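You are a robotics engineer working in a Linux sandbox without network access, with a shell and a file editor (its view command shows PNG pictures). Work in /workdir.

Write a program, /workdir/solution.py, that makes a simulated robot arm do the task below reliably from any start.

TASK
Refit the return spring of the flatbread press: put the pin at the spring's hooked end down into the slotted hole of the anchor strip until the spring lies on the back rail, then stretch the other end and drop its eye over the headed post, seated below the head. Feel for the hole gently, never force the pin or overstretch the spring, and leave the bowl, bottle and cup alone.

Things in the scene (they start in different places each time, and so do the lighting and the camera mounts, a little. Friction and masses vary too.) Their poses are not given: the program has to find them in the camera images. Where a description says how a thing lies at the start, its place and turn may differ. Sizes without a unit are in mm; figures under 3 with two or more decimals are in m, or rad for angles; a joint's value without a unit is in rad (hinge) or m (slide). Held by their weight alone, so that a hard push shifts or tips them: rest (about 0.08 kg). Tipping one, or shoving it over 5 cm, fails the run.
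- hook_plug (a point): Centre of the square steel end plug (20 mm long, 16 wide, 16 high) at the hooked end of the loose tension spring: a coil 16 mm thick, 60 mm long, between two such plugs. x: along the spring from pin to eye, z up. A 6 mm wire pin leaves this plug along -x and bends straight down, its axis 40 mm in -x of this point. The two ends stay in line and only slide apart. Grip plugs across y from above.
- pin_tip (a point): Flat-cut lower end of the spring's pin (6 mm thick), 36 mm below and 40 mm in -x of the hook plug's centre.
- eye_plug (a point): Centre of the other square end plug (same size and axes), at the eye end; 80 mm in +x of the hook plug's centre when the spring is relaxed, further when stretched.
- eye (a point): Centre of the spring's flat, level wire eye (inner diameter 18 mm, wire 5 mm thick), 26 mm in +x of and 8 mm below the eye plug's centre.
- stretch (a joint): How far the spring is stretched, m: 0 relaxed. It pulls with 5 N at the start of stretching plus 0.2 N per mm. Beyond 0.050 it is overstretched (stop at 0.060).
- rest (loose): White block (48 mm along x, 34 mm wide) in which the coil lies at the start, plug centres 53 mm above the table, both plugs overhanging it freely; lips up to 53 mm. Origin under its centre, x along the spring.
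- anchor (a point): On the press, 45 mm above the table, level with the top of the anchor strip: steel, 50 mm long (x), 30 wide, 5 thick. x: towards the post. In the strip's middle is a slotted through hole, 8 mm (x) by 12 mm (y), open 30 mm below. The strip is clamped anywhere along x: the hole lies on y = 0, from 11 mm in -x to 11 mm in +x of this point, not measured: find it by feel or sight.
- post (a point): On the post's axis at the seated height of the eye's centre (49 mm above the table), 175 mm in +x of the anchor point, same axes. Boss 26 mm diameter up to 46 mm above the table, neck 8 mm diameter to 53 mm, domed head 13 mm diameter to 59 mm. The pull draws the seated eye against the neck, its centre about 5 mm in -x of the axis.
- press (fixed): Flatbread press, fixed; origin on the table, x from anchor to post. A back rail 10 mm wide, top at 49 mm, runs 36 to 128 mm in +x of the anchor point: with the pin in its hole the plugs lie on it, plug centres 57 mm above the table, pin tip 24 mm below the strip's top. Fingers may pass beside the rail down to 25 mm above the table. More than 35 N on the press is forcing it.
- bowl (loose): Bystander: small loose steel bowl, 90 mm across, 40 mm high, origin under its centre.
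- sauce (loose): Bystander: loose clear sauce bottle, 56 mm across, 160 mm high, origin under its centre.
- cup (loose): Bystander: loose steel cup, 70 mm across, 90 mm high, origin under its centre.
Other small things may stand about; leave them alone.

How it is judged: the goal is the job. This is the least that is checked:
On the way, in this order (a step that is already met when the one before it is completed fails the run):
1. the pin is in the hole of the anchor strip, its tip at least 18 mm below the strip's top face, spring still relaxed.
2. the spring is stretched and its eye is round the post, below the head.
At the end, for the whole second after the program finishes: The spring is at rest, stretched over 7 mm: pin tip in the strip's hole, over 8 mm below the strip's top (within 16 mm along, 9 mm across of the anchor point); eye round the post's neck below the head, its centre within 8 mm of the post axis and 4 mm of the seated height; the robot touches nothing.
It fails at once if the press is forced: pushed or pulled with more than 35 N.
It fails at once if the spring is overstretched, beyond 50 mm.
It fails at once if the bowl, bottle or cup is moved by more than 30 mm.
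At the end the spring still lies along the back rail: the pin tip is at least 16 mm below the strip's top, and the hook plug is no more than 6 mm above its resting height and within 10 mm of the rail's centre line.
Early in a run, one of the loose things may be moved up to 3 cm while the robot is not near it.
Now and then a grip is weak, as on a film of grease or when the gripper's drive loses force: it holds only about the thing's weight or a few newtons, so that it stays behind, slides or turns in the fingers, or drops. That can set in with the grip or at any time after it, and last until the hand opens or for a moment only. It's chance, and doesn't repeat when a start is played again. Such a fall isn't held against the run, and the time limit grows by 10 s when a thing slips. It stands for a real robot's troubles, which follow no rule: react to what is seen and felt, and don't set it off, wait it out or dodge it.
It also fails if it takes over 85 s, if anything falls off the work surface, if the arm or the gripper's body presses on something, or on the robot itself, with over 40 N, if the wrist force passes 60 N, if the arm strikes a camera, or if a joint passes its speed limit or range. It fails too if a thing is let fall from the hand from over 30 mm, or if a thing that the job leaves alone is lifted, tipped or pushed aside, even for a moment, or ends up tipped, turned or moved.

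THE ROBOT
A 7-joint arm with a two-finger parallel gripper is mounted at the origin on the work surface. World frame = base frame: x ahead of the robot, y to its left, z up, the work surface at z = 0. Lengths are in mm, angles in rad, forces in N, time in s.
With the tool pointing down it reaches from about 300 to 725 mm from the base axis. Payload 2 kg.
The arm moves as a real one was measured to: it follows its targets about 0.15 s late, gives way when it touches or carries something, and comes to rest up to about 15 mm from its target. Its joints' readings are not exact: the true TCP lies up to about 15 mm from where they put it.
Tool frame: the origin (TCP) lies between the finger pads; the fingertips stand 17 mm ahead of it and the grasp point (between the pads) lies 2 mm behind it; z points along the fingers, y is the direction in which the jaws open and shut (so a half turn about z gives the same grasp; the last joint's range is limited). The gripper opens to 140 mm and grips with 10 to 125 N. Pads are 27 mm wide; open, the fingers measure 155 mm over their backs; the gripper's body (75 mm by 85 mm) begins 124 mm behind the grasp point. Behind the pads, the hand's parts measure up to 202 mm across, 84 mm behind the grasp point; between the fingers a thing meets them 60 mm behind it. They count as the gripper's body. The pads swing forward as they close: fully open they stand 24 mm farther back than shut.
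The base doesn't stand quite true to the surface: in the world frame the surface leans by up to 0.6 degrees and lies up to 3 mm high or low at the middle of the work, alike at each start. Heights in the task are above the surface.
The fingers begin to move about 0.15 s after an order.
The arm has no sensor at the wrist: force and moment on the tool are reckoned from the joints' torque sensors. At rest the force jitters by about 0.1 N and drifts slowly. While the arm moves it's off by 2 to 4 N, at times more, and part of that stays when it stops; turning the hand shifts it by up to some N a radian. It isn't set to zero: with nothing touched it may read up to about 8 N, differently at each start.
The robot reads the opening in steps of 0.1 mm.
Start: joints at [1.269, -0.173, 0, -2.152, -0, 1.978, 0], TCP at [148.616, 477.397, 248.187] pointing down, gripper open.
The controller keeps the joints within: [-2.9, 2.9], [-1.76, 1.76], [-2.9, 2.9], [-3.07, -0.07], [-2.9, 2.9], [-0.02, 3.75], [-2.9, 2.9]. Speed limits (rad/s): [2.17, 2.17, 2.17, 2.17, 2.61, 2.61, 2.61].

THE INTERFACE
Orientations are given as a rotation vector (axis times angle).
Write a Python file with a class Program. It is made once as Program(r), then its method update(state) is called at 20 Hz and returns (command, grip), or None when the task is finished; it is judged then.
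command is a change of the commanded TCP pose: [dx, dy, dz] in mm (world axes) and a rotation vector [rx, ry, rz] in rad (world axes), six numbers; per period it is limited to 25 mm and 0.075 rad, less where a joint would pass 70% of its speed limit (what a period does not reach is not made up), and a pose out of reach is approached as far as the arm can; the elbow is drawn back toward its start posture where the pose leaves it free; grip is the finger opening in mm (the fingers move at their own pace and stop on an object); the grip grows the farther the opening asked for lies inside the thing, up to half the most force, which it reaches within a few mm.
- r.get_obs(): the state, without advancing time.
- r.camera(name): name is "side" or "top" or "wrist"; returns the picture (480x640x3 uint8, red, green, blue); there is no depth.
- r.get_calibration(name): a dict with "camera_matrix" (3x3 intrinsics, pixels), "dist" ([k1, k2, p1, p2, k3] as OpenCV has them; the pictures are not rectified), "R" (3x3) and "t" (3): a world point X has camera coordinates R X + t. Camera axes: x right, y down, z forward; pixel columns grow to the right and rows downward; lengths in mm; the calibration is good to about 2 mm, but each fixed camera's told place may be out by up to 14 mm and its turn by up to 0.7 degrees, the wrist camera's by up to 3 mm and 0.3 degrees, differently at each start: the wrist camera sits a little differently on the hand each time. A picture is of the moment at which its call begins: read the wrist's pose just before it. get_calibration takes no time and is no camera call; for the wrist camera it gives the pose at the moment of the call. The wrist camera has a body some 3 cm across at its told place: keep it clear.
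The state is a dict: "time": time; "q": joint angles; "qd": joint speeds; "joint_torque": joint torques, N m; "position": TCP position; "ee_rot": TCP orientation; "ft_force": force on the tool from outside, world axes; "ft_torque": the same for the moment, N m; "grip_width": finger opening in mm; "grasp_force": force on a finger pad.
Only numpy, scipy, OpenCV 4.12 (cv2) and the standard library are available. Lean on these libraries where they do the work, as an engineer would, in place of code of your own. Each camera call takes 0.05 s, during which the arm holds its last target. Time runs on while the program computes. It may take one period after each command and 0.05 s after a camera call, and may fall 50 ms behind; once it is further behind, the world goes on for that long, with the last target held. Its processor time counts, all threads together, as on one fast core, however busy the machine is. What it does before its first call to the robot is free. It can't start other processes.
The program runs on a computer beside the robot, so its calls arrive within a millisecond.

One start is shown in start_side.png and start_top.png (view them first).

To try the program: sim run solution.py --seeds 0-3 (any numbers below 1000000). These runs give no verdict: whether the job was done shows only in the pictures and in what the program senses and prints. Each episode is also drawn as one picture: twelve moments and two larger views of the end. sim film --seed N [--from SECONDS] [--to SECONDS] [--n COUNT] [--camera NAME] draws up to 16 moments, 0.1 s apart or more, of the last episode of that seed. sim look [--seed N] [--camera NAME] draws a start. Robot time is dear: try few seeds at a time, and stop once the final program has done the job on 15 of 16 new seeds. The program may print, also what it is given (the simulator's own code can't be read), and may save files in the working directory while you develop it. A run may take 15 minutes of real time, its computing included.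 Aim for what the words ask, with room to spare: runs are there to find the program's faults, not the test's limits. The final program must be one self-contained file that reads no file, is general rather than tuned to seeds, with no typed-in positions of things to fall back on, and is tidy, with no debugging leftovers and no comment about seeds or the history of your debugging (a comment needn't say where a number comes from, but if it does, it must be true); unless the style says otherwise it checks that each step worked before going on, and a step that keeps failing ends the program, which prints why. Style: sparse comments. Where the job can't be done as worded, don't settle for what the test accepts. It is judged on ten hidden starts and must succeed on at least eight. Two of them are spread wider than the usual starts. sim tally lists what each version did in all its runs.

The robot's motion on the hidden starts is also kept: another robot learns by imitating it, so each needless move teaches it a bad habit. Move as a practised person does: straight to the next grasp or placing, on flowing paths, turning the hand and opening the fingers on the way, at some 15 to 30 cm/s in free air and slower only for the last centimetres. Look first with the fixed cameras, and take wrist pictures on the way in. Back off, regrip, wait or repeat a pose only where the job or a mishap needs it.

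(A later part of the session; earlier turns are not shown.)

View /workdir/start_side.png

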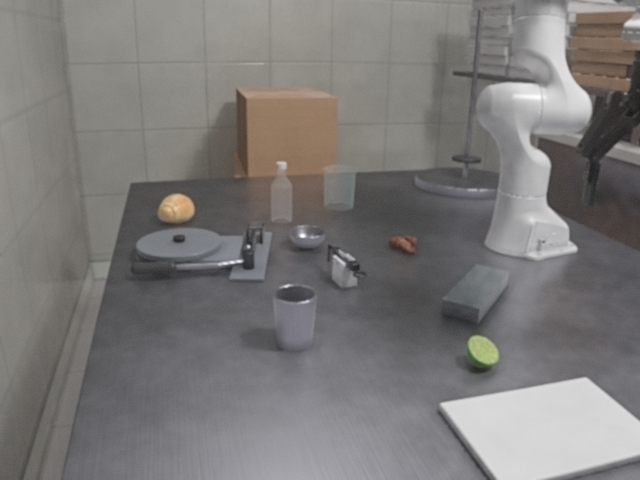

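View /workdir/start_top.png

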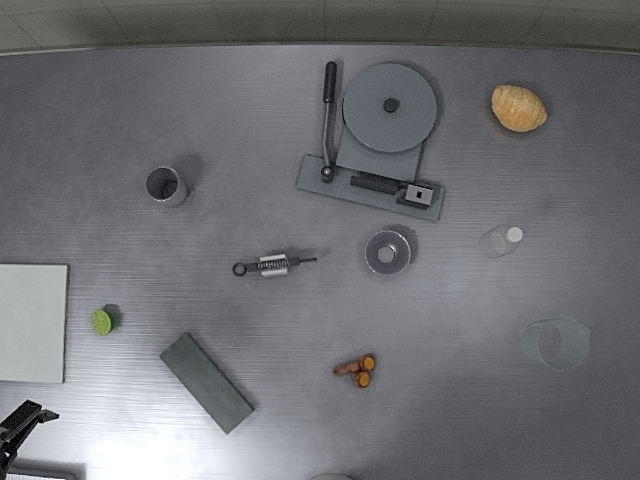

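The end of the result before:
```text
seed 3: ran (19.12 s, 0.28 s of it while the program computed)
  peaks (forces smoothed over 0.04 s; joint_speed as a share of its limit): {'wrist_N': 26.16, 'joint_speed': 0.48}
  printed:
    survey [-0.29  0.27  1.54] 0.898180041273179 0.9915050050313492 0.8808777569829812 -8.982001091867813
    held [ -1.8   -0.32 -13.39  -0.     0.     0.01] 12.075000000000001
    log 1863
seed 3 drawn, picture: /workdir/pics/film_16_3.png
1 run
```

```bash
cd /workdir; python3 dev/show.py 1863 n; python3 dev/show.py 1863 l 2.5 20 | awk 'NR%2'
```

View /workdir/pics/film_16_3.png

```text
2 2.58 approach spring [ 439.52   61.38   59.28   93.53    0.00    0.00] 0.0 0.78
3 2.78 approach spring [ 439.04   61.15   58.64   93.58    0.00    0.00] 0.0 0.85
4 2.98 approach spring [ 438.19   61.13   58.25   93.60    0.00    0.00] 0.0 0.92
5 3.18 approach spring [ 437.39   61.75   58.07   93.69    0.00    0.00] 0.0 0.84
6 3.38 approach spring [ 436.75   62.44   58.00   93.83    0.00    0.00] 0.0 0.95
7 3.58 approach spring [436.42  62.95  58.05  93.90   0.00  -0.00] 0.0 0.95
8 3.78 approach spring [436.33  63.06  58.14  93.90   0.00  -0.00] 0.0 0.92
9 3.98 approach spring [436.37  63.06  58.15  93.90   0.00  -0.00] 0.0 0.92
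10 4.18 approach spring [436.44  62.99  58.21  93.88   0.00  -0.00] 0.0 0.90
11 4.38 approach spring [436.51  62.95  58.27  93.87   0.00  -0.00] 0.0 0.87
12 5.08 carry held [ -1.76  -0.41 -13.27  -0.06   0.25  -0.01] 0.0 0.97
12 5.08 carry press [574.40 -56.69  -1.32  93.35   0.08   0.11] -9.8 0.49
13 5.28 carry held [ -1.74  -0.49 -13.32  -0.11   0.25  -0.02] 0.0 0.95
13 5.28 carry press [574.28 -56.28  -1.68  93.20  -0.15   0.02] -10.0 0.46
14 5.48 carry held [ -1.72  -0.53 -13.35  -0.14   0.25  -0.03] 0.0 0.92
14 5.48 carry press [576.52 -56.66  10.75  92.51   0.91   0.04] -9.0 0.68
15 5.68 carry held [ -1.72  -0.58 -13.38  -0.16   0.24  -0.03] 0.0 0.90
15 5.68 carry press [577.07 -58.07  11.02  92.43   1.14  -0.15] -9.2 0.74
16 5.88 carry held [ -1.73  -0.62 -13.40  -0.17   0.24  -0.04] 0.0 0.93
16 5.88 carry press [577.96 -59.14  10.47  92.47   1.14  -0.22] -9.6 0.70
17 6.08 carry held [ -1.73  -0.65 -13.43  -0.18   0.24  -0.05] 0.0 0.88
17 6.08 carry press [578.20 -59.52   9.10  92.65   1.05  -0.23] -9.7 0.65
18 6.28 carry held [ -1.72  -0.68 -13.42  -0.18   0.23  -0.06] 0.0 0.85
18 6.28 carry press [577.94 -60.02   7.59  92.84   1.07  -0.33] -9.7 0.74
19 6.48 carry held [ -1.69  -0.73 -13.37  -0.15   0.23  -0.06] 0.0 0.81
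19 6.48 carry press [577.53 -60.10   7.61  92.80   1.06  -0.56] -9.7 0.69
20 6.68 carry held [ -1.69  -0.66 -13.36  -0.16   0.22  -0.07] 0.0 0.84
20 6.68 carry press [577.45 -60.36   7.21  92.84   1.10  -0.59] -9.8 0.62
21 6.88 carry held [ -1.72  -0.71 -13.34  -0.15   0.21  -0.07] 0.0 0.70
21 6.88 carry press [577.46 -60.11   6.69  92.84   1.14  -0.66] -9.8 0.66
22 7.08 carry held [ -1.72  -0.68 -13.31  -0.16   0.21  -0.08] 0.0 0.57
22 7.08 carry press [577.68 -60.20   6.39  92.86   1.14  -0.68] -9.8 0.80
23 7.28 carry held [ -1.73  -0.65 -13.29  -0.18   0.20  -0.08] 0.0 0.68
23 7.28 carry press [577.59 -60.21   6.41  92.89   1.12  -0.67] -9.8 0.80
24 7.48 carry held [ -1.73  -0.66 -13.27  -0.17   0.19  -0.09] 0.0 0.62
24 7.48 carry press [577.66 -59.92   6.38  92.86   1.11  -0.65] -9.8 0.74
25 7.68 carry held [ -1.73  -0.63 -13.25  -0.17   0.18  -0.10] 0.0 0.59
25 7.68 carry press [577.67 -59.86   6.36  92.87   1.11  -0.65] -9.8 0.82
26 7.88 carry held [ -1.72  -0.63 -13.21  -0.17   0.17  -0.10] 0.0 0.62
26 7.88 carry press [577.57 -59.87   6.43  92.86   1.10  -0.66] -9.9 0.80
27 8.08 carry held [ -1.71  -0.64 -13.18  -0.14   0.16  -0.11] 0.0 0.71
27 8.08 carry press [577.71 -59.82   6.22  92.89   1.08  -0.68] -9.9 0.73
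28 8.28 carry held [ -1.71  -0.62 -13.15  -0.14   0.15  -0.11] 0.0 0.70
28 8.28 carry press [577.74 -59.80   6.11  92.89   1.06  -0.71] -9.9 0.76
29 8.48 insert held [ -1.72  -0.60 -13.13  -0.13   0.15  -0.12] 0.0 0.68
29 8.48 insert press [577.69 -59.68   6.08  92.85   1.06  -0.73] -9.9 0.80
30 8.68 insert held [ -1.72  -0.59 -13.12  -0.13   0.14  -0.12] 0.0 0.72
30 8.68 insert press [577.67 -59.50   5.99  92.84   1.07  -0.75] -9.9 0.80
31 8.88 insert held [ -1.72  -0.57 -13.10  -0.13   0.13  -0.13] 0.0 0.66
31 8.88 insert press [577.60 -59.42   5.94  92.87   1.08  -0.75] -9.9 0.71
32 9.08 insert held [ -1.74  -0.58 -13.07  -0.12   0.12  -0.13] 0.0 0.70
32 9.08 insert press [577.59 -59.17   5.80  92.88   1.07  -0.76] -9.9 0.75
33 9.28 insert held [ -1.73  -0.58 -13.06  -0.11   0.12  -0.13] 0.0 0.71
33 9.28 insert press [577.55 -59.08   5.66  92.90   1.08  -0.77] -9.9 0.72
34 9.48 insert held [ -1.73  -0.56 -13.03  -0.09   0.11  -0.14] 0.0 0.65
34 9.48 insert press [577.45 -59.01   5.73  92.93   1.07  -0.77] -10.0 0.70
35 9.68 insert held [ -1.74  -0.51 -13.03  -0.10   0.11  -0.14] 0.0 0.62
35 9.68 insert press [577.30 -58.73   5.28  92.97   1.06  -0.78] -10.0 0.74
36 10.13 stretch held [ -1.74  -0.50 -13.05  -0.11   0.10  -0.15] -0.2 0.59
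36 10.13 stretch press [577.09 -58.68   5.29  92.99   1.06  -0.76] -10.0 0.69
37 10.33 stretch held [ -1.72  -0.50 -13.05  -0.12   0.09  -0.15] -0.2 0.59
37 10.33 stretch press [577.11 -58.87   5.23  92.99   1.05  -0.75] -10.0 0.67
38 10.53 stretch held [ -1.71  -0.50 -13.06  -0.10   0.08  -0.16] 0.0 0.64
38 10.53 stretch press [577.08 -59.30   4.96  92.95   1.04  -0.76] -10.0 0.68
39 10.73 stretch held [ -1.77  -0.36 -13.09  -0.18   0.09  -0.16] 0.7 0.65
39 10.73 stretch press [576.87 -60.04   4.68  92.91   1.02  -0.76] -10.0 0.61
40 10.93 stretch held [ -1.82  -0.39 -13.10  -0.16   0.09  -0.17] 0.3 0.68
40 10.93 stretch press [576.37 -59.95   4.63  92.81   0.99  -0.74] -10.0 0.67
41 11.13 stretch held [ -1.85  -0.32 -13.12  -0.25   0.09  -0.17] 1.1 0.63
41 11.13 stretch press [576.31 -59.54   4.84  92.77   0.98  -0.73] -10.0 0.65
42 11.33 stretch held [ -1.84  -0.24 -13.13  -0.36   0.09  -0.18] 4.1 0.40
42 11.33 stretch press [576.52 -59.33   5.15  92.83   0.95  -0.72] -10.0 0.63
43 11.53 stretch held [ -1.78  -0.35 -13.11  -0.26   0.09  -0.18] 2.3 0.34
43 11.53 stretch press [577.02 -58.90   5.11  92.89   0.93  -0.73] -10.0 0.64
44 11.73 stretch held [ -1.80  -0.33 -13.11  -0.24   0.09  -0.17] 3.1 0.29
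44 11.73 stretch press [576.88 -58.68   5.51  92.86   0.93  -0.74] -10.0 0.57
45 11.93 stretch held [ -1.80  -0.31 -13.11  -0.28   0.09  -0.18] 0.1 0.38
45 11.93 stretch press [576.85 -58.65   5.65  92.85   0.94  -0.77] -10.0 0.61
46 12.13 stretch held [ -1.77  -0.32 -13.10  -0.28   0.09  -0.17] 0.3 0.40
46 12.13 stretch press [577.08 -58.49   5.51  92.83   0.94  -0.80] -10.0 0.59
47 12.33 stretch held [ -1.80  -0.32 -13.11  -0.26   0.09  -0.17] 1.0 0.40
47 12.33 stretch press [577.18 -58.43   5.28  92.83   0.93  -0.83] -10.0 0.56
48 12.53 stretch held [ -1.77  -0.34 -13.10  -0.26   0.09  -0.17] 1.4 0.40
48 12.53 stretch press [577.43 -58.62   5.15  92.87   0.90  -0.85] -10.0 0.53
49 12.73 stretch held [ -1.77  -0.32 -13.10  -0.26   0.09  -0.18] 1.6 0.36
49 12.73 stretch press [577.32 -58.62   5.24  92.86   0.90  -0.87] -10.0 0.52
50 12.93 stretch held [ -1.77  -0.31 -13.10  -0.27   0.09  -0.18] 1.6 0.38
50 12.93 stretch press [577.37 -58.68   5.24  92.88   0.88  -0.88] -10.0 0.58
51 13.13 stretch held [ -1.78  -0.35 -13.10  -0.25   0.09  -0.18] 1.5 0.38
51 13.13 stretch press [577.22 -58.58   5.12  92.86   0.89  -0.90] -10.0 0.62
52 13.33 drop held [ -1.78  -0.33 -13.10  -0.25   0.09  -0.18] 1.6 0.38
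52 13.33 drop press [577.20 -58.61   5.12  92.84   0.88  -0.92] -10.0 0.63
53 13.53 drop held [ -1.78  -0.33 -13.10  -0.24   0.09  -0.18] -0.2 0.41
53 13.53 drop press [577.34 -58.70   5.14  92.87   0.88  -0.94] -10.0 0.53
54 13.73 drop held [ -1.80  -0.31 -13.11  -0.23   0.09  -0.18] -0.8 0.33
54 13.73 drop press [577.18 -58.50   5.09  92.85   0.88  -0.96] -10.0 0.55
55 13.93 drop held [ -1.86  -0.25 -13.12  -0.27   0.09  -0.17] 0.1 0.36
55 13.93 drop press [577.30 -57.92   4.95  92.86   0.87  -0.99] -10.0 0.55
56 14.13 drop held [ -1.88  -0.31 -13.13  -0.25   0.09  -0.17] 1.9 0.36
56 14.13 drop press [577.38 -57.50   4.75  92.87   0.87  -1.03] -10.0 0.55
57 14.33 drop held [ -1.94  -0.32 -13.15  -0.26   0.09  -0.17] 2.8 0.33
57 14.33 drop press [577.50 -57.44   4.47  92.85   0.84  -1.03] -10.0 0.60
58 14.53 drop held [ -1.92  -0.33 -13.14  -0.26   0.09  -0.17] 2.7 0.30
58 14.53 drop press [577.39 -57.57   4.22  92.82   0.83  -1.04] -10.0 0.59
59 14.73 drop held [ -1.92  -0.33 -13.14  -0.27   0.09  -0.17] 2.7 0.32
59 14.73 drop press [577.40 -57.55   3.78  92.82   0.82  -1.04] -10.0 0.64
60 14.93 drop held [ -1.91  -0.36 -13.14  -0.26   0.09  -0.17] 2.2 0.31
60 14.93 drop press [577.47 -57.25   3.96  92.80   0.78  -1.04] -10.0 0.60
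61 15.13 drop held [ -1.90  -0.36 -13.14  -0.26   0.09  -0.18] 1.7 0.34
61 15.13 drop press [577.49 -57.19   3.82  92.79   0.76  -1.05] -10.0 0.60
62 15.33 drop held [ -1.88  -0.34 -13.13  -0.26   0.09  -0.18] 1.7 0.36
62 15.33 drop press [577.59 -56.97   3.71  92.80   0.74  -1.07] -10.0 0.61
63 15.53 drop held [ -1.86  -0.30 -13.12  -0.24   0.09  -0.17] 1.4 0.29
63 15.53 drop press [577.63 -56.97   3.78  92.85   0.74  -1.10] -10.0 0.52
64 15.73 drop held [ -1.85  -0.31 -13.12  -0.24   0.09  -0.17] 1.3 0.29
64 15.73 drop press [577.69 -57.06   3.89  92.88   0.74  -1.12] -10.0 0.53
65 15.93 ease held [ -1.85  -0.28 -13.12  -0.25   0.09  -0.17] 1.1 0.25
65 15.93 ease press [577.62 -57.33   3.71  92.87   0.72  -1.13] -10.0 0.57
66 16.13 ease held [ -1.85  -0.31 -13.12  -0.25   0.09  -0.17] 1.2 0.28
66 16.13 ease press [577.69 -57.17   4.12  92.91   0.73  -1.14] -10.0 0.52
67 17.63 open end [577.69 -57.17   4.12  92.91   0.73  -1.14] -10.0 0.00
2.53 appro e [-0.8 -2.4  0.4  1.0  1.4 -0.6] b [ -6.3 -14.3  -3.5  -1.1   0.3   2.3] F [ 0.6  0.1  0.0] My0.07 w48.0 g0 
2.68 appro e [ 3.1  1.8 -1.9  1.0  0.2 -0.9] b [ -5.5 -13.7  -4.2  -0.8   0.5   2.0] F [-0.8 -0.5 -0.1] My0.18 w48.0 g0 
2.83 appro e [ 4.3 -2.6 -2.6  0.9 -0.2 -1.1] b [ -3.5 -14.6  -5.3  -0.6   0.4   1.7] F [ 0.1 -0.2  1.9] My0.00 w48.0 g0 
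2.93 appro e [ 4.3  1.7 -5.0  0.6 -0.4 -1.2] b [ -2.3 -14.4  -6.5  -0.4   0.4   1.4] F [-0.0 -0.9  1.0] My0.11 w48.0 g0 
3.08 appro e [ 3.3  4.7 -2.4 -0.1 -0.5 -1.0] b [ -0.8 -12.6  -7.9  -0.4   0.2   1.1] F [ 0.3 -0.5 -0.5] My-0.01 w48.0 g0 
3.23 appro e [ 3.1  5.9  0.0 -0.7 -0.9 -0.8] b [  0.8 -10.1  -8.0  -0.6  -0.0   0.8] F [ 0.3 -0.4  0.8] My-0.03 w48.0 g0 
3.33 appro e [ 2.8  5.0  2.3 -0.9 -1.0 -0.6] b [ 1.6 -8.5 -7.4 -0.8 -0.2  0.7] F [ 0.0 -0.8  0.3] My0.03 w48.0 g0 
3.48 appro e [ 1.5  2.9  4.8 -0.9 -0.9 -0.4] b [ 2.4 -6.9 -5.6 -1.0 -0.5  0.6] F [ 0.3 -1.6  0.2] My-0.07 w48.0 g0 
3.63 appro e [ 1.0  1.5  5.7 -0.7 -0.6 -0.2] b [ 3.0 -6.1 -3.0 -1.2 -0.7  0.5] F [-0.6  0.2 -1.7] My0.10 w48.0 g0 
3.73 appro e [ 0.8  1.4  6.1 -0.5 -0.5 -0.1] b [ 3.2 -5.7 -1.3 -1.3 -0.8  0.5] F [ 0.3  0.6 -0.3] My0.02 w48.0 g0 
3.88 appro e [ 0.9  2.5  5.3 -0.3 -0.5 -0.0] b [ 3.7 -4.7  1.2 -1.4 -0.9  0.5] F [ 0.6  0.0  0.1] My-0.00 w48.0 g0 
4.03 appro e [ 0.5  3.5  3.3 -0.0 -0.4  0.0] b [ 4.0 -3.2  2.9 -1.5 -1.1  0.5] F [ 0.6 -0.2 -0.2] My0.00 w48.0 g0 
4.13 appro e [ 0.1  3.5  1.7  0.1 -0.3  0.0] b [ 4.0 -2.2  3.5 -1.5 -1.1  0.5] F [-0.4  0.0  0.4] My0.06 w48.0 g0 
4.28 appro e [-0.3  2.2  0.0  0.3 -0.1  0.0] b [ 3.9 -1.0  3.6 -1.4 -1.2  0.5] F [ 0.2 -0.2 -0.0] My0.03 w48.0 g0 
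4.43 appro e [-0.5  0.8 -0.7  0.3  0.1  0.0] b [ 3.7 -0.5  3.3 -1.3 -1.2  0.5] F [-0.4  0.6  0.4] My0.07 w48.0 g0 
4.53 close e [-0.5  0.1 -0.8  0.3  0.1  0.0] b [ 3.6 -0.4  3.1 -1.2 -1.1  0.5] F [-0.6  0.6  0.6] My0.07 w48.0 g0 
4.63 close e [-0.5 -0.2 -0.7  0.3  0.1  0.0] b [ 3.4 -0.5  2.9 -1.1 -1.1  0.5] F [ 0.3 -0.1  0.8] My0.01 w48.0 g0 
4.73 close e [-0.6 -0.2 -0.8  0.3  0.2  0.0] b [ 3.3 -0.5  2.6 -1.1 -1.1  0.5] F [ 0.4  0.3  0.5] My0.02 w25.6 g0 
4.83 close e [-0.8  0.1 -1.4  0.4  0.2  0.0] b [ 3.0 -0.6  2.3 -1.0 -1.0  0.5] F [ 1.8  0.0  0.9] My-0.12 w12.1 g62 
4.93 close e [-0.8 -0.3 -1.4  0.4  0.2 -0.0] b [ 2.8 -0.6  1.9 -0.9 -1.0  0.5] F [ 1.1 -0.2  0.2] My-0.04 w12.1 g62 
5.03 carry e [-0.9 -0.0 -0.9  0.4  0.3 -0.0] b [ 3.4 -2.6 -0.6 -0.8 -0.9  0.5] F [ 1.0 -0.3 -0.5] My-0.04 w12.1 g62 tip[ 15.3 132.1 -30.9] eye[-22.7 134.4  -6.9] p0.0
5.18 carry e [-0.9 -0.1 -0.4  0.4  0.3 -0.0] b [ 3.0 -2.6 -0.9 -0.7 -0.9  0.5] F [ 1.1 -0.8 -1.3] My-0.07 w12.1 g62 tip[ 15.3 131.9 -30.7] eye[-22.7 134.0  -6.7] p0.0
5.33 carry e [-0.5  0.4  7.9  0.4  0.2 -0.0] b [ 2.7 -2.5  1.7 -0.6 -0.8  0.5] F [ 0.7 -0.3 -3.1] My-0.02 w12.1 g62 tip[ 15.2 131.3 -29.9] eye[-22.8 133.4  -6.0] p0.1
5.43 carry e [-1.0  3.4 14.9  0.8  0.2 -0.0] b [ 2.4 -1.8  5.7 -0.5 -0.8  0.5] F [ 0.2 -0.5 -3.7] My0.01 w12.1 g62 tip[ 16.0 128.1 -25.8] eye[-22.0 130.5  -1.6] p-0.1
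5.58 carry e [-3.0  6.8 13.6  0.9  0.5 -0.1] b [ 1.4  0.9 12.5 -0.2 -0.6  0.5] F [ 0.3 -1.3 -2.8] My0.04 w12.1 g62 tip[ 17.2 124.6  -8.8] eye[-21.6 128.6  18.7] p-1.4
5.73 carry e [-5.3  1.5  1.1  1.0  1.0 -0.1] b [-0.7  2.2 14.4  0.1 -0.4  0.5] F [ 0.0  0.5 -0.6] My-0.03 w12.1 g62 tip[  19.4  122.7   17.6] eye[-20.0 126.6  47.1] p-2.1
5.83 carry e [ -5.7  -7.8 -10.4   1.4   1.3   0.1] b [-2.3  0.6 12.1  0.4 -0.1  0.5] F [ 0.1  1.5 -1.0] My-0.00 w12.1 g62 tip[  17.5  117.7   32.4] eye[-22.0 121.1  62.2] p-2.3
5.98 carry e [ -1.8 -15.6 -20.2   2.3   1.0   0.2] b [-3.8 -6.2  3.6  1.0  0.2  0.5] F [ 0.8 -0.1  1.5] My-0.05 w12.1 g62 tip[ 11.4  96.8  43.6] eye[-28.1  99.4  72.1] p-1.8
6.13 carry e [  1.4 -17.7 -16.6   2.2   0.5   0.1] b [ -3.4 -14.2  -4.4   1.7   0.4   0.6] F [ 0.8  2.4 -1.6] My-0.05 w12.1 g62 tip[  4.9  64.5  42.0] eye[-34.3  65.9  68.0] p-0.8
6.23 carry e [  3.5  -9.4 -10.4   1.8  -0.1   0.2] b [ -2.4 -17.7  -8.0   2.0   0.4   0.6] F [-0.3 -0.4  1.4] My-0.10 w12.1 g62 tip[  0.3  36.0  36.0] eye[-38.4  36.7  60.3] p-0.1
6.38 carry e [ 4.4  3.1  1.3  0.6 -0.8  0.1] b [ -0.4 -18.0  -8.1   2.3   0.3   0.7] F [ 0.1 -3.2 -1.2] My-0.11 w12.1 g62 tip[-3.1  1.4 22.8] eye[-41.5   0.9  45.0] p0.7
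6.53 carry e [ 3.7 13.7  8.6 -0.7 -1.2  0.1] b [  1.4 -12.8  -4.6   2.1  -0.1   0.7] F [ 1.2 -1.6  0.1] My-0.26 w12.1 g62 tip[ -3.6 -14.4   7.6] eye[-41.8 -15.0  28.7] p1.2
6.63 carry e [ 3.0 14.1 10.2 -1.4 -1.2 -0.0] b [ 2.4 -8.5 -1.4  1.9 -0.3  0.7] F [ 1.5 -1.7 -2.1] My-0.25 w12.1 g62 tip[ -3.0 -14.4   1.1] eye[-41.1 -15.0  22.1] p1.2
6.78 carry e [ 1.9 11.4  5.7 -1.7 -1.0 -0.1] b [ 3.3 -3.1  1.6  1.4 -0.6  0.7] F [ 0.0 -0.7 -1.6] My-0.12 w12.1 g62 tip[ -1.7 -11.4   0.7] eye[-40.0 -12.2  22.3] p0.9
6.93 carry e [ 0.7  4.7  2.8 -1.9 -0.6  0.0] b [ 3.8 -0.2  3.1  0.8 -0.8  0.7] F [-0.0 -1.0 -1.9] My-0.05 w12.1 g62 tip[-0.9 -4.8  2.6] eye[-39.4  -5.8  25.2] p0.5
7.03 carry e [-0.3 -1.4  1.0 -2.0 -0.3  0.0] b [ 3.8 -0.2  3.5  0.4 -0.9  0.7] F [-0.4 -1.0 -1.3] My-0.05 w12.1 g62 tip[ 0.1  1.3  4.5] eye[-38.6   0.2  27.9] p0.2
7.18 carry e [-1.7 -9.0 -1.6 -2.1  0.2  0.1] b [ 3.2 -3.5  3.0 -0.2 -0.8  0.7] F [ 0.8 -0.9 -1.2] My-0.11 w12.1 g62 tip[ 1.7  9.2  7.3] eye[-37.2   7.9  31.7] p-0.2
7.33 carry e [ -2.3 -10.7  -2.4  -1.8   0.4   0.1] b [ 2.2 -8.4  1.9 -0.8 -0.7  0.8] F [-0.2  0.5 -1.3] My-0.03 w12.1 g62 tip[  2.3  10.7   7.8] eye[-36.7   9.4  32.7] p-0.4
7.43 carry e [-2.1 -8.8 -1.5 -1.4  0.4  0.1] b [  1.6 -11.1   1.3  -1.1  -0.7   0.8] F [-0.1  0.2 -2.4] My0.02 w12.1 g62 tip[ 2.2  8.7  6.7] eye[-36.9   7.6  31.8] p-0.4
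7.58 carry e [-2.0 -5.0 -0.8 -0.7  0.5  0.2] b [  0.7 -13.8   0.8  -1.3  -0.5   0.8] F [-1.0 -0.7 -1.3] My0.02 w12.1 g62 tip[ 1.7  5.1  6.0] eye[-37.4   4.4  31.3] p-0.5
7.73 carry e [-1.9 -2.6 -1.0 -0.3  0.6  0.2] b [ -0.2 -15.2   0.3  -1.4  -0.3   0.9] F [-0.2 -0.4 -1.3] My-0.01 w12.1 g62 tip[ 1.8  2.6  6.0] eye[-37.4   2.1  31.6] p-0.6
7.83 carry e [-2.2 -1.5 -0.9 -0.1  0.7  0.2] b [ -0.8 -15.7  -0.0  -1.5  -0.2   0.9] F [ 0.5 -0.5 -2.1] My-0.04 w12.1 g62 tip[ 2.1  1.6  6.0] eye[-37.1   1.1  31.7] p-0.7
7.98 carry e [-2.5 -0.7 -0.3 -0.0  0.7  0.1] b [ -1.9 -16.1  -0.3  -1.5  -0.0   1.0] F [ 0.5 -0.2 -1.9] My-0.05 w12.1 g62 tip[ 2.5  0.6  5.3] eye[-36.7   0.3  31.1] p-0.7
8.13 carry e [-2.3 -0.2  0.8  0.0  0.7  0.1] b [ -3.0 -16.3  -0.1  -1.5   0.2   1.0] F [-0.6  0.6 -1.4] My0.02 w12.1 g62 tip[ 2.4  0.3  4.5] eye[-36.9  -0.0  30.2] p-0.7
8.23 carry e [-1.8  0.0  1.1 -0.0  0.6  0.0] b [ -3.6 -16.3   0.3  -1.5   0.3   1.0] F [-0.2 -0.1 -2.2] My0.01 w12.1 g62 tip[ 1.8 -0.0  4.1] eye[-37.4  -0.1  29.6] p-0.6
8.38 inser e [-0.7  0.5  0.9 -0.0  0.4 -0.2] b [ -4.1 -16.0   0.7  -1.5   0.5   1.0] F [-0.2 -0.6 -1.6] My-0.01 w12.1 g62 tip[ 0.8 -0.5  4.3] eye[-38.3  -0.1  29.4] p-0.4
8.53 inser e [-0.2  1.0  0.5 -0.0  0.3 -0.3] b [ -4.3 -15.6   0.9  -1.5   0.6   0.9] F [ 0.3  0.1 -2.4] My-0.02 w12.1 g62 tip[ 0.1 -1.0  4.5] eye[-39.0  -0.1  29.3] p-0.3
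8.63 inser e [-0.0  1.1 -0.3 -0.0  0.2 -0.4] b [ -4.3 -15.3   0.9  -1.5   0.6   0.8] F [ 1.0 -0.3 -2.4] My-0.08 w12.1 g62 tip[-0.1 -1.2  4.6] eye[-39.1  -0.0  29.2] p-0.2
8.78 inser e [ 0.0  1.0 -1.1 -0.0  0.2 -0.6] b [ -4.3 -14.8   0.4  -1.5   0.7   0.6] F [ 1.1 -0.1 -1.6] My-0.10 w12.1 g62 tip[-0.3 -1.1  3.4] eye[-39.3   0.5  27.9] p-0.2
8.93 inser e [ 0.1  0.8 -1.0 -0.0  0.1 -0.7] b [ -4.3 -14.4  -0.0  -1.5   0.7   0.4] F [ 1.0 -0.8 -1.1] My-0.11 w12.1 g62 tip[-0.3 -0.9  0.4] eye[-39.4   0.8  24.8] p-0.2
9.03 inser e [ 0.1  0.7 -0.3 -0.1  0.1 -0.7] b [ -4.3 -14.2  -0.2  -1.5   0.8   0.3] F [ 0.7 -0.6 -1.3] My-0.10 w12.1 g62 tip[-0.3 -0.7 -2.5] eye[-39.3   1.1  21.9] p-0.1
9.18 inser e [ 0.1  1.0  0.8 -0.0  0.1 -0.8] b [ -4.3 -13.8   0.1  -1.5   0.8   0.1] F [ 0.3  0.1 -1.7] My-0.08 w12.1 g62 tip[-0.4 -1.1 -6.1] eye[-39.4   0.9  18.2] p-0.1
9.33 inser e [ 0.1  1.5  0.6 -0.0  0.1 -0.8] b [ -4.2 -13.1   0.4  -1.5   0.8  -0.2] F [ 0.8  0.5 -1.4] My-0.10 w12.1 g62 tip[-0.2 -1.6 -8.5] eye[-39.2   0.5  15.7] p-0.1
9.43 inser e [-0.0  1.5 -0.2 -0.0  0.1 -0.8] b [ -4.2 -12.7   0.4  -1.5   0.9  -0.4] F [ 0.6  0.1 -1.0] My-0.10 w12.1 g62 tip[ -0.0  -1.5 -10.3] eye[-39.0   0.6  14.0] p-0.1
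9.58 inser e [ 0.0  0.7 -1.0 -0.0  0.1 -0.6] b [ -4.2 -12.3  -0.1  -1.5   0.9  -0.6] F [ 0.8  0.2 -1.2] My-0.13 w12.1 g62 tip[ -0.1  -0.8 -14.2] eye[-39.0   0.7   9.9] p-0.1
9.73 inser e [ 0.1  0.0 -0.6 -0.0  0.0 -0.4] b [ -4.1 -12.2  -0.4  -1.5   0.9  -0.7] F [-0.9  1.5  9.6] My0.17 w12.1 g62 tip[ -0.4  -0.1 -18.9] eye[-39.4   0.8   5.1] p-0.0
9.83 inser e [ 0.3  0.7 -3.0  0.1 -0.0 -0.3] b [ -4.0 -12.1  -1.1  -1.5   0.9  -0.8] F [ 0.1  0.5  3.9] My-0.10 w12.1 g63 tip[ -0.5  -0.7 -18.9] eye[-39.4  -0.0   5.1] p-0.0
9.93 inser e [ 0.4  0.5 -4.6  0.1  0.0 -0.2] b [ -3.9 -11.9  -2.4  -1.5   0.9  -0.8] F [-0.2  0.9  6.2] My-0.09 w12.1 g63 tip[ -0.5  -0.5 -19.0] eye[-39.4  -0.0   5.0] p-0.0
10.03 inser e [ 0.4  0.3 -4.8  0.1  0.0 -0.1] b [ -3.7 -11.8  -3.9  -1.5   0.9  -0.8] F [ 0.2  0.9  7.1] My-0.09 w12.1 g63 tip[ -0.5  -0.3 -19.1] eye[-39.4  -0.0   4.9] p-0.0
10.18 stret e [ 0.4  0.0 -4.8  0.1  0.0 -0.0] b [ -3.1 -13.2  -8.3  -1.5   0.9  -0.9] F [-0.2  1.2  9.4] My-0.02 w12.1 g63 tip[ -0.5  -0.4 -19.2] eye[-39.5  -0.3   4.8] p-0.0
10.28 stret e [ 0.4  0.0 -3.7  0.1 -0.4 -0.0] b [ -3.0 -13.2  -9.5  -1.4   0.8  -0.9] F [ 0.1  1.6  9.8] My-0.26 w12.1 g63 tip[ -0.6  -0.3 -19.4] eye[-39.6  -0.3   4.8] p-0.1
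10.43 stret e [ 1.0  1.3  0.6  0.2 -1.7  0.6] b [ -2.5 -12.8  -9.8  -1.4   0.4  -0.7] F [ 3.7  2.2  6.3] My-1.15 w12.1 g63 tip[ -1.1   0.0 -20.3] eye[-40.3  -1.5   5.0] p-0.5
10.58 stret e [ 1.1  1.8  5.9  0.3 -2.0  1.2] b [ -2.3 -12.1  -7.5  -1.3  -0.2  -0.4] F [ 5.6  0.2  1.9] My-1.23 w12.1 g63 tip[ -0.1   1.1 -24.6] eye[-40.5  -1.8   5.9] p-2.5
10.68 stret e [ 1.2  2.6  7.6  0.4 -1.3  1.4] b [ -2.1 -11.4  -5.3  -1.3  -0.5  -0.0] F [ 4.2  1.1  4.4] My-0.85 w12.1 g63 tip[  0.8   0.6 -28.0] eye[-40.7  -2.6   7.0] p-4.4
10.83 stret e [ 2.3  4.7  5.1  0.8 -0.3  1.2] b [-1.4 -9.4 -2.6 -1.1 -0.7  0.4] F [ 3.6  2.1  3.5] My-0.68 w12.1 g63 tip[  1.9  -1.9 -28.0] eye[-40.8  -4.7  11.1] p-6.0
10.98 stret e [ 5.3  4.9  4.0  0.9  0.1  0.8] b [ 0.6 -7.2 -0.8 -0.8 -0.7  0.7] F [-0.8  0.5  1.8] My0.79 w12.1 g63 tip[  3.0  -3.7 -28.1] eye[-39.9  -5.1  11.7] p-6.3
11.08 stret e [ 8.2  4.8  3.6  0.9  0.3  0.6] b [ 2.7 -5.8  0.3 -0.6 -0.6  0.8] F [-5.4  0.8  1.9] My2.30 w12.1 g63 tip[  5.2  -4.1 -28.0] eye[-37.7  -5.0  11.8] p-6.3
11.23 stret e [11.4  3.8  2.8  0.8  0.5 -0.2] b [ 7.8 -3.9  1.7 -0.4 -0.5  0.8] F [-7.5  2.5  1.2] My2.79 w12.1 g63 tip[ 10.6  -4.7 -27.6] eye[-32.3  -3.9  12.2] p-6.3
11.38 stret e [10.0  1.6  2.4  0.5  0.4 -0.9] b [12.4 -3.0  2.8 -0.2 -0.3  0.6] F [-10.1   1.1   0.1] My3.48 w12.1 g62 tip[ 21.0  -4.2 -26.0] eye[-21.6  -1.7  12.9] p-5.9
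11.48 stret e [ 8.0  1.1  1.9  0.5 -0.1 -1.1] b [14.8 -2.8  3.6 -0.1 -0.3  0.4] F [-10.8   2.1  -2.8] My3.82 w12.1 g62 tip[ 27.7  -4.3 -23.6] eye[-14.5  -1.2  13.9] p-5.3
11.63 stret e [ 5.0 -0.3  2.0  0.4 -0.3 -1.1] b [17.5 -2.8  4.5  0.0 -0.4  0.0] F [-11.4   0.9  -2.8] My3.95 w12.1 g62 tip[ 35.5  -2.5 -22.0] eye[-6.4  0.5 14.4] p-4.9
11.78 stret e [ 2.5 -1.0  2.5  0.4 -0.5 -1.1] b [18.8 -3.2  5.7  0.1 -0.5 -0.3] F [-12.7   0.0  -3.5] My4.20 w12.1 g62 tip[ 39.1  -2.0 -22.0] eye[-2.7  1.0 13.9] p-4.7
11.88 stret e [ 2.5 -1.0  2.6  0.4 -0.6 -1.0] b [19.5 -3.4  6.5  0.2 -0.7 -0.5] F [-13.0  -0.7  -3.9] My4.28 w12.1 g62 tip[ 39.3  -1.9 -22.0] eye[-2.5  1.0 13.9] p-4.7
12.03 stret e [ 2.6 -0.4  2.4  0.4 -0.5 -0.8] b [20.7 -3.7  7.6  0.3 -0.8 -0.8] F [-12.2  -0.3  -4.4] My4.17 w12.1 g62 tip[ 39.3  -2.0 -21.7] eye[-2.5  0.3 14.2] p-4.7
12.18 stret e [ 2.5  0.4  1.9  0.4 -0.5 -0.6] b [21.9 -3.5  8.5  0.5 -1.0 -1.0] F [-12.2  -1.2  -4.8] My4.11 w12.1 g62 tip[ 39.3  -1.9 -20.9] eye[-2.5 -0.2 15.0] p-4.7
12.28 stret e [ 2.2  0.5  1.3  0.4 -0.5 -0.5] b [22.6 -3.3  9.0  0.6 -1.1 -1.1] F [-12.4  -1.3  -4.8] My4.15 w12.1 g62 tip[ 39.6  -1.8 -20.4] eye[-2.2 -0.4 15.6] p-4.7
12.43 stret e [ 1.7  0.6  0.3  0.3 -0.5 -0.3] b [23.4 -2.9  9.2  0.7 -1.2 -1.2] F [-12.9  -0.6  -4.1] My4.24 w12.1 g62 tip[ 40.0  -1.5 -19.2] eye[-1.8 -0.5 16.8] p-4.7
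12.58 stret e [ 1.5  0.5 -0.2  0.2 -0.5 -0.3] b [24.1 -2.7  9.2  0.7 -1.4 -1.3] F [-12.0  -1.2  -5.4] My4.21 w12.1 g62 tip[ 40.5  -1.1 -18.8] eye[-1.3 -0.4 17.2] p-4.7
12.68 stret e [ 1.3  0.4 -0.2  0.2 -0.5 -0.3] b [24.5 -2.6  9.1  0.8 -1.5 -1.3] F [-12.4  -1.0  -5.5] My4.25 w12.1 g62 tip[ 40.6  -1.1 -18.8] eye[-1.2 -0.3 17.1] p-4.7
12.83 stret e [ 1.2  0.2 -0.2  0.2 -0.5 -0.3] b [25.1 -2.4  9.0  0.8 -1.6 -1.4] F [-12.4  -0.7  -5.1] My4.22 w12.1 g62 tip[ 40.6  -1.1 -18.9] eye[-1.2 -0.3 17.0] p-4.7
12.98 stret e [ 1.2  0.3 -0.1  0.2 -0.5 -0.3] b [25.6 -2.3  8.9  0.9 -1.8 -1.5] F [-12.3  -1.1  -5.5] My4.26 w12.1 g62 tip[ 40.7  -1.0 -18.9] eye[-1.1 -0.3 17.0] p-4.7
13.08 stret e [ 1.1  0.2 -0.1  0.1 -0.5 -0.3] b [25.9 -2.3  8.9  0.9 -1.9 -1.5] F [-12.2  -1.0  -5.6] My4.24 w12.1 g62 tip[ 40.7  -1.0 -18.9] eye[-1.1 -0.3 17.0] p-4.7
13.23 drop e [ 1.1  0.2 -0.0  0.1 -0.5 -0.2] b [26.4 -2.2  8.9  1.0 -2.1 -1.6] F [-12.3  -1.1  -5.4] My4.25 w12.1 g62 tip[ 40.6  -1.1 -18.8] eye[-1.2 -0.3 17.1] p-4.7
13.38 drop e [ 1.1  0.2 -0.2  0.1 -0.5 -0.3] b [26.9 -2.1  8.8  1.0 -2.2 -1.7] F [-12.3  -1.4  -5.6] My4.26 w12.1 g62 tip[ 40.6  -1.0 -18.8] eye[-1.1 -0.3 17.0] p-4.7
13.48 drop e [ 1.0  0.2 -1.0  0.1 -0.3 -0.3] b [27.2 -2.0  8.6  1.0 -2.3 -1.7] F [-12.4  -1.4  -5.4] My4.28 w12.1 g62 tip[ 40.7  -1.0 -18.8] eye[-1.1 -0.2 17.0] p-4.7
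13.63 drop e [-1.1  0.0 -3.3  0.1  0.5 -0.1] b [27.1 -1.9  7.4  1.0 -2.2 -1.8] F [-12.4  -3.2  -4.6] My4.39 w12.1 g62 tip[ 42.7  -0.4 -18.9] eye[ 0.9 -0.1 17.1] p-4.7
13.78 drop e [-3.4 -0.6 -6.0 -0.0  1.4 -0.1] b [25.7 -2.0  5.1  1.0 -1.8 -1.8] F [-13.8  -2.0  -2.4] My4.48 w12.1 g62 tip[ 44.4   0.3 -18.9] eye[  2.8   0.5  16.4] p-4.5
13.88 drop e [-4.0 -1.9 -6.3 -0.2  1.5 -0.2] b [24.5 -2.5  3.5  1.0 -1.5 -1.8] F [-12.8  -3.9  -2.7] My4.48 w12.1 g62 tip[ 44.6   1.5 -19.7] eye[  3.4   1.8  14.0] p-3.8
14.03 drop e [-2.0 -2.5 -6.1 -0.4  1.0 -0.2] b [23.3 -3.7  1.4  1.0 -1.2 -1.9] F [-13.8  -4.6  -1.4] My4.94 w12.1 g62 tip[ 41.3   2.3 -19.4] eye[  1.2   2.5  10.0] p-2.1
14.18 drop e [-1.1 -3.6 -3.5 -0.8  0.6 -0.1] b [22.7 -5.1 -0.0  0.8 -1.0 -1.9] F [-12.5  -3.8  -0.9] My4.34 w12.1 g62 tip[ 39.9   3.8 -21.4] eye[ 0.5  3.6  4.9] p-0.9
14.28 drop e [-2.0 -3.3 -3.2 -0.8  0.2 -0.1] b [22.2 -6.1 -0.7  0.7 -1.0 -1.9] F [-13.8  -1.5   2.5] My4.82 w12.1 g63 tip[ 40.7   3.5 -21.1] eye[ 1.5  3.3  3.6] p-0.3
14.43 drop e [-1.6 -3.3 -3.4 -0.7 -0.1  0.1] b [21.5 -7.5 -2.1  0.5 -1.0 -1.9] F [-13.1  -1.8   2.6] My4.27 w12.1 g63 tip[ 40.4   3.9 -20.0] eye[ 1.5  3.4  3.7] p0.1
14.58 drop e [-1.5 -3.4 -3.5 -0.8 -0.1  0.1] b [20.8 -9.0 -3.7  0.2 -1.0 -1.8] F [-12.5  -1.2   3.9] My4.16 w12.1 g63 tip[ 40.5   3.9 -19.8] eye[ 1.6  3.4  3.9] p0.1
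14.68 drop e [-1.5 -3.5 -3.6 -0.8 -0.1  0.1] b [ 20.4 -10.1  -4.7   0.1  -1.0  -1.8] F [-12.1  -0.9   4.5] My4.08 w12.1 g63 tip[ 40.5   3.9 -19.8] eye[ 1.6  3.4  3.9] p0.1
14.83 drop e [-1.3 -3.1 -3.7 -0.7 -0.1  0.1] b [ 19.8 -11.5  -6.4  -0.1  -1.0  -1.8] F [-12.2  -0.4   6.2] My3.95 w12.1 g63 tip[ 40.2   3.6 -19.5] eye[ 1.3  3.1  4.2] p0.1
14.98 drop e [-0.8 -2.5 -4.0 -0.6 -0.1  0.2] b [ 19.4 -12.7  -8.2  -0.3  -1.1  -1.7] F [-11.2   1.1   8.8] My3.80 w12.1 g63 tip[ 39.4   3.2 -19.7] eye[ 0.5  2.6  3.8] p0.2
15.08 drop e [-0.5 -2.2 -3.9 -0.6 -0.1  0.2] b [ 19.2 -13.3  -9.4  -0.5  -1.1  -1.7] F [-11.9   2.0   9.0] My3.86 w12.1 g63 tip[ 39.2   3.1 -19.7] eye[ 0.3  2.3  3.8] p0.2
15.23 drop e [-0.1 -1.8 -3.8 -0.5 -0.2  0.2] b [ 19.1 -14.2 -11.1  -0.6  -1.2  -1.6] F [-11.6   2.0  12.2] My3.72 w12.1 g64 tip[ 39.0   2.7 -19.7] eye[ 0.1  1.8  3.8] p0.2
15.38 drop e [ 0.1 -1.4 -3.8 -0.5 -0.2  0.3] b [ 19.1 -14.8 -12.8  -0.8  -1.2  -1.6] F [-11.4   2.1  13.9] My3.76 w12.1 g64 tip[ 38.6   2.4 -19.6] eye[-0.3  1.4  3.9] p0.2
15.48 drop e [ 0.2 -1.2 -3.8 -0.5 -0.2  0.3] b [ 19.2 -15.2 -14.0  -0.9  -1.2  -1.5] F [-11.7   2.3  14.2] My3.84 w12.1 g64 tip[ 38.5   2.2 -19.6] eye[-0.4  1.2  3.8] p0.2
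15.63 drop e [ 0.5 -0.9 -3.8 -0.4 -0.2  0.3] b [ 19.4 -15.6 -15.7  -1.0  -1.3  -1.4] F [-11.1   2.8  17.0] My3.73 w12.1 g64 tip[ 38.4   1.9 -19.8] eye[-0.5  0.8  3.7] p0.2
15.78 drop e [ 0.5 -0.8 -3.6 -0.4 -0.2  0.4] b [ 19.6 -15.9 -17.3  -1.1  -1.4  -1.3] F [-12.1   2.5  17.8] My4.03 w12.1 g64 tip[ 38.5   1.9 -19.9] eye[-0.4  0.7  3.5] p0.2
15.88 ease e [ 0.6 -0.2 -3.5 -0.4 -0.2  0.4] b [ 19.8 -16.0 -18.4  -1.2  -1.4  -1.2] F [-11.9   3.5  19.3] My3.84 w12.1 g64 tip[ 38.4   1.4 -20.1] eye[-0.5  0.1  3.4] p0.2
16.03 ease e [ 0.1 -0.1 -3.4 -0.4 -0.2  0.4] b [ 20.0 -16.1 -19.9  -1.3  -1.5  -1.1] F [-12.0   4.5  21.6] My3.82 w12.1 g64 tip[ 38.6   1.2 -20.0] eye[-0.3 -0.0  3.5] p0.2
16.18 ease e [-2.0  0.6 -3.4 -0.3 -0.2  0.4] b [ 19.3 -15.9 -19.9  -1.4  -1.5  -1.0] F [-10.1   5.1  24.3] My3.17 w12.1 g65 tip[ 38.2   0.6 -20.4] eye[-0.7 -0.7  3.1] p0.2
16.28 ease e [-3.5  1.2 -3.3 -0.2 -0.2  0.5] b [ 18.3 -15.5 -20.0  -1.5  -1.6  -0.9] F [-8.8  5.2 25.2] My2.89 w12.1 g65 tip[ 37.8   0.1 -20.5] eye[-1.1 -1.3  3.0] p0.2
16.38 ease e [-4.1  2.0 -3.1 -0.0 -0.2  0.6] b [ 17.1 -14.9 -20.0  -1.5  -1.6  -0.8] F [-8.0  4.9 24.0] My2.57 w12.1 g65 tip[ 37.2  -0.5 -20.6] eye[-1.7 -2.1  3.0] p0.2
16.48 ease e [-3.5  2.9 -3.1  0.1 -0.1  0.8] b [ 16.0 -14.0 -20.1  -1.5  -1.6  -0.6] F [-7.1  4.6 23.6] My2.48 w12.1 g65 tip[ 36.4  -1.0 -20.8] eye[-2.5 -3.0  3.0] p0.1
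16.58 open e [-2.8  3.6 -3.0  0.2 -0.0  0.9] b [ 15.1 -12.9 -20.1  -1.4  -1.6  -0.4] F [-5.5  4.9 23.8] My2.18 w12.1 g65 tip[ 35.7  -1.3 -20.9] eye[-3.3 -3.7  3.0] p0.0
16.68 open e [-2.7  3.7 -3.0  0.2  0.0  1.0] b [ 14.3 -11.8 -20.1  -1.4  -1.6  -0.2] F [-5.5  5.2 24.3] My2.19 w12.1 g65 tip[ 35.7  -1.2 -21.1] eye[-3.4 -3.7  3.0] p-0.0
16.78 open e [-4.9  2.1  3.9  0.3  0.4  1.0] b [ 13.0 -11.0 -19.6  -1.3  -1.6  -0.0] F [-0.8 -1.0  2.1] My0.10 w34.4 g0 tip[ 38.1   0.3 -28.8] eye[-1.1 -2.2 -3.9] p-0.4
16.88 open e [-9.1 -1.6 17.0  0.0  0.7  0.8] b [ 10.4 -11.4 -15.5  -1.3  -1.4   0.2] F [ 0.4 -0.0 -0.8] My-0.02 w48.0 g0 tip[ 42.7   3.6 -42.7] eye[  3.3   1.5 -17.0] p-0.7
16.98 open e [-9.8 -1.7 22.8 -0.0  0.7  0.6] b [  7.4 -12.0  -8.9  -1.3  -1.3   0.3] F [ 0.6 -0.5 -1.5] My0.02 w48.0 g0 tip[ 43.5   3.3 -48.5] eye[  4.1   1.7 -22.7] p-0.7
17.08 open e [-9.3  0.6 20.7  0.3  0.7  0.5] b [  4.5 -12.1  -2.5  -1.3  -1.2   0.4] F [-0.0 -0.8  0.0] My0.03 w48.0 g0 tip[ 43.0   0.4 -46.1] eye[  3.6  -0.6 -20.2] p-0.8
17.18 open e [-7.4  6.5 16.1  1.2  0.8  0.3] b [  2.1 -10.6   2.5  -1.1  -1.0   0.5] F [ 0.8  0.1 -1.0] My0.04 w48.0 g0 tip[ 41.9  -6.3 -38.3] eye[  2.5  -6.7 -12.2] p-0.9
17.28 open e [-4.4 11.0 11.2  1.9  0.7  0.2] b [ 0.5 -7.5  6.1 -0.8 -0.9  0.5] F [-0.7 -0.8 -1.0] My0.16 w48.0 g0 tip[ 40.5 -10.9 -26.9] eye[  1.1 -11.1  -0.6] p-0.9
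17.38 open e [-1.9 11.2  5.9  2.0  0.6  0.1] b [-0.2 -4.2  8.3 -0.4 -0.7  0.5] F [ 0.9  0.6 -0.3] My0.01 w48.0 g0 tip[ 39.9 -10.8 -13.3] eye[  0.4 -11.0  13.0] p-0.9
17.48 open e [ 0.6  9.0  0.0  1.9  0.4 -0.1] b [-0.2 -1.2  8.8  0.0 -0.6  0.5] F [ 0.7 -0.6  0.1] My0.03 w48.0 g0 tip[39.3 -8.2  1.0] eye[-0.1 -8.4 27.3] p-0.9
17.58 open e [ 2.9  5.1 -4.7  1.5  0.2 -0.2] b [ 0.5  0.7  7.7  0.3 -0.6  0.5] F [ 0.0 -1.7  1.4] My0.05 w48.0 g0 tip[38.7 -3.8 12.7] eye[-0.8 -4.2 38.9] p-0.9
```

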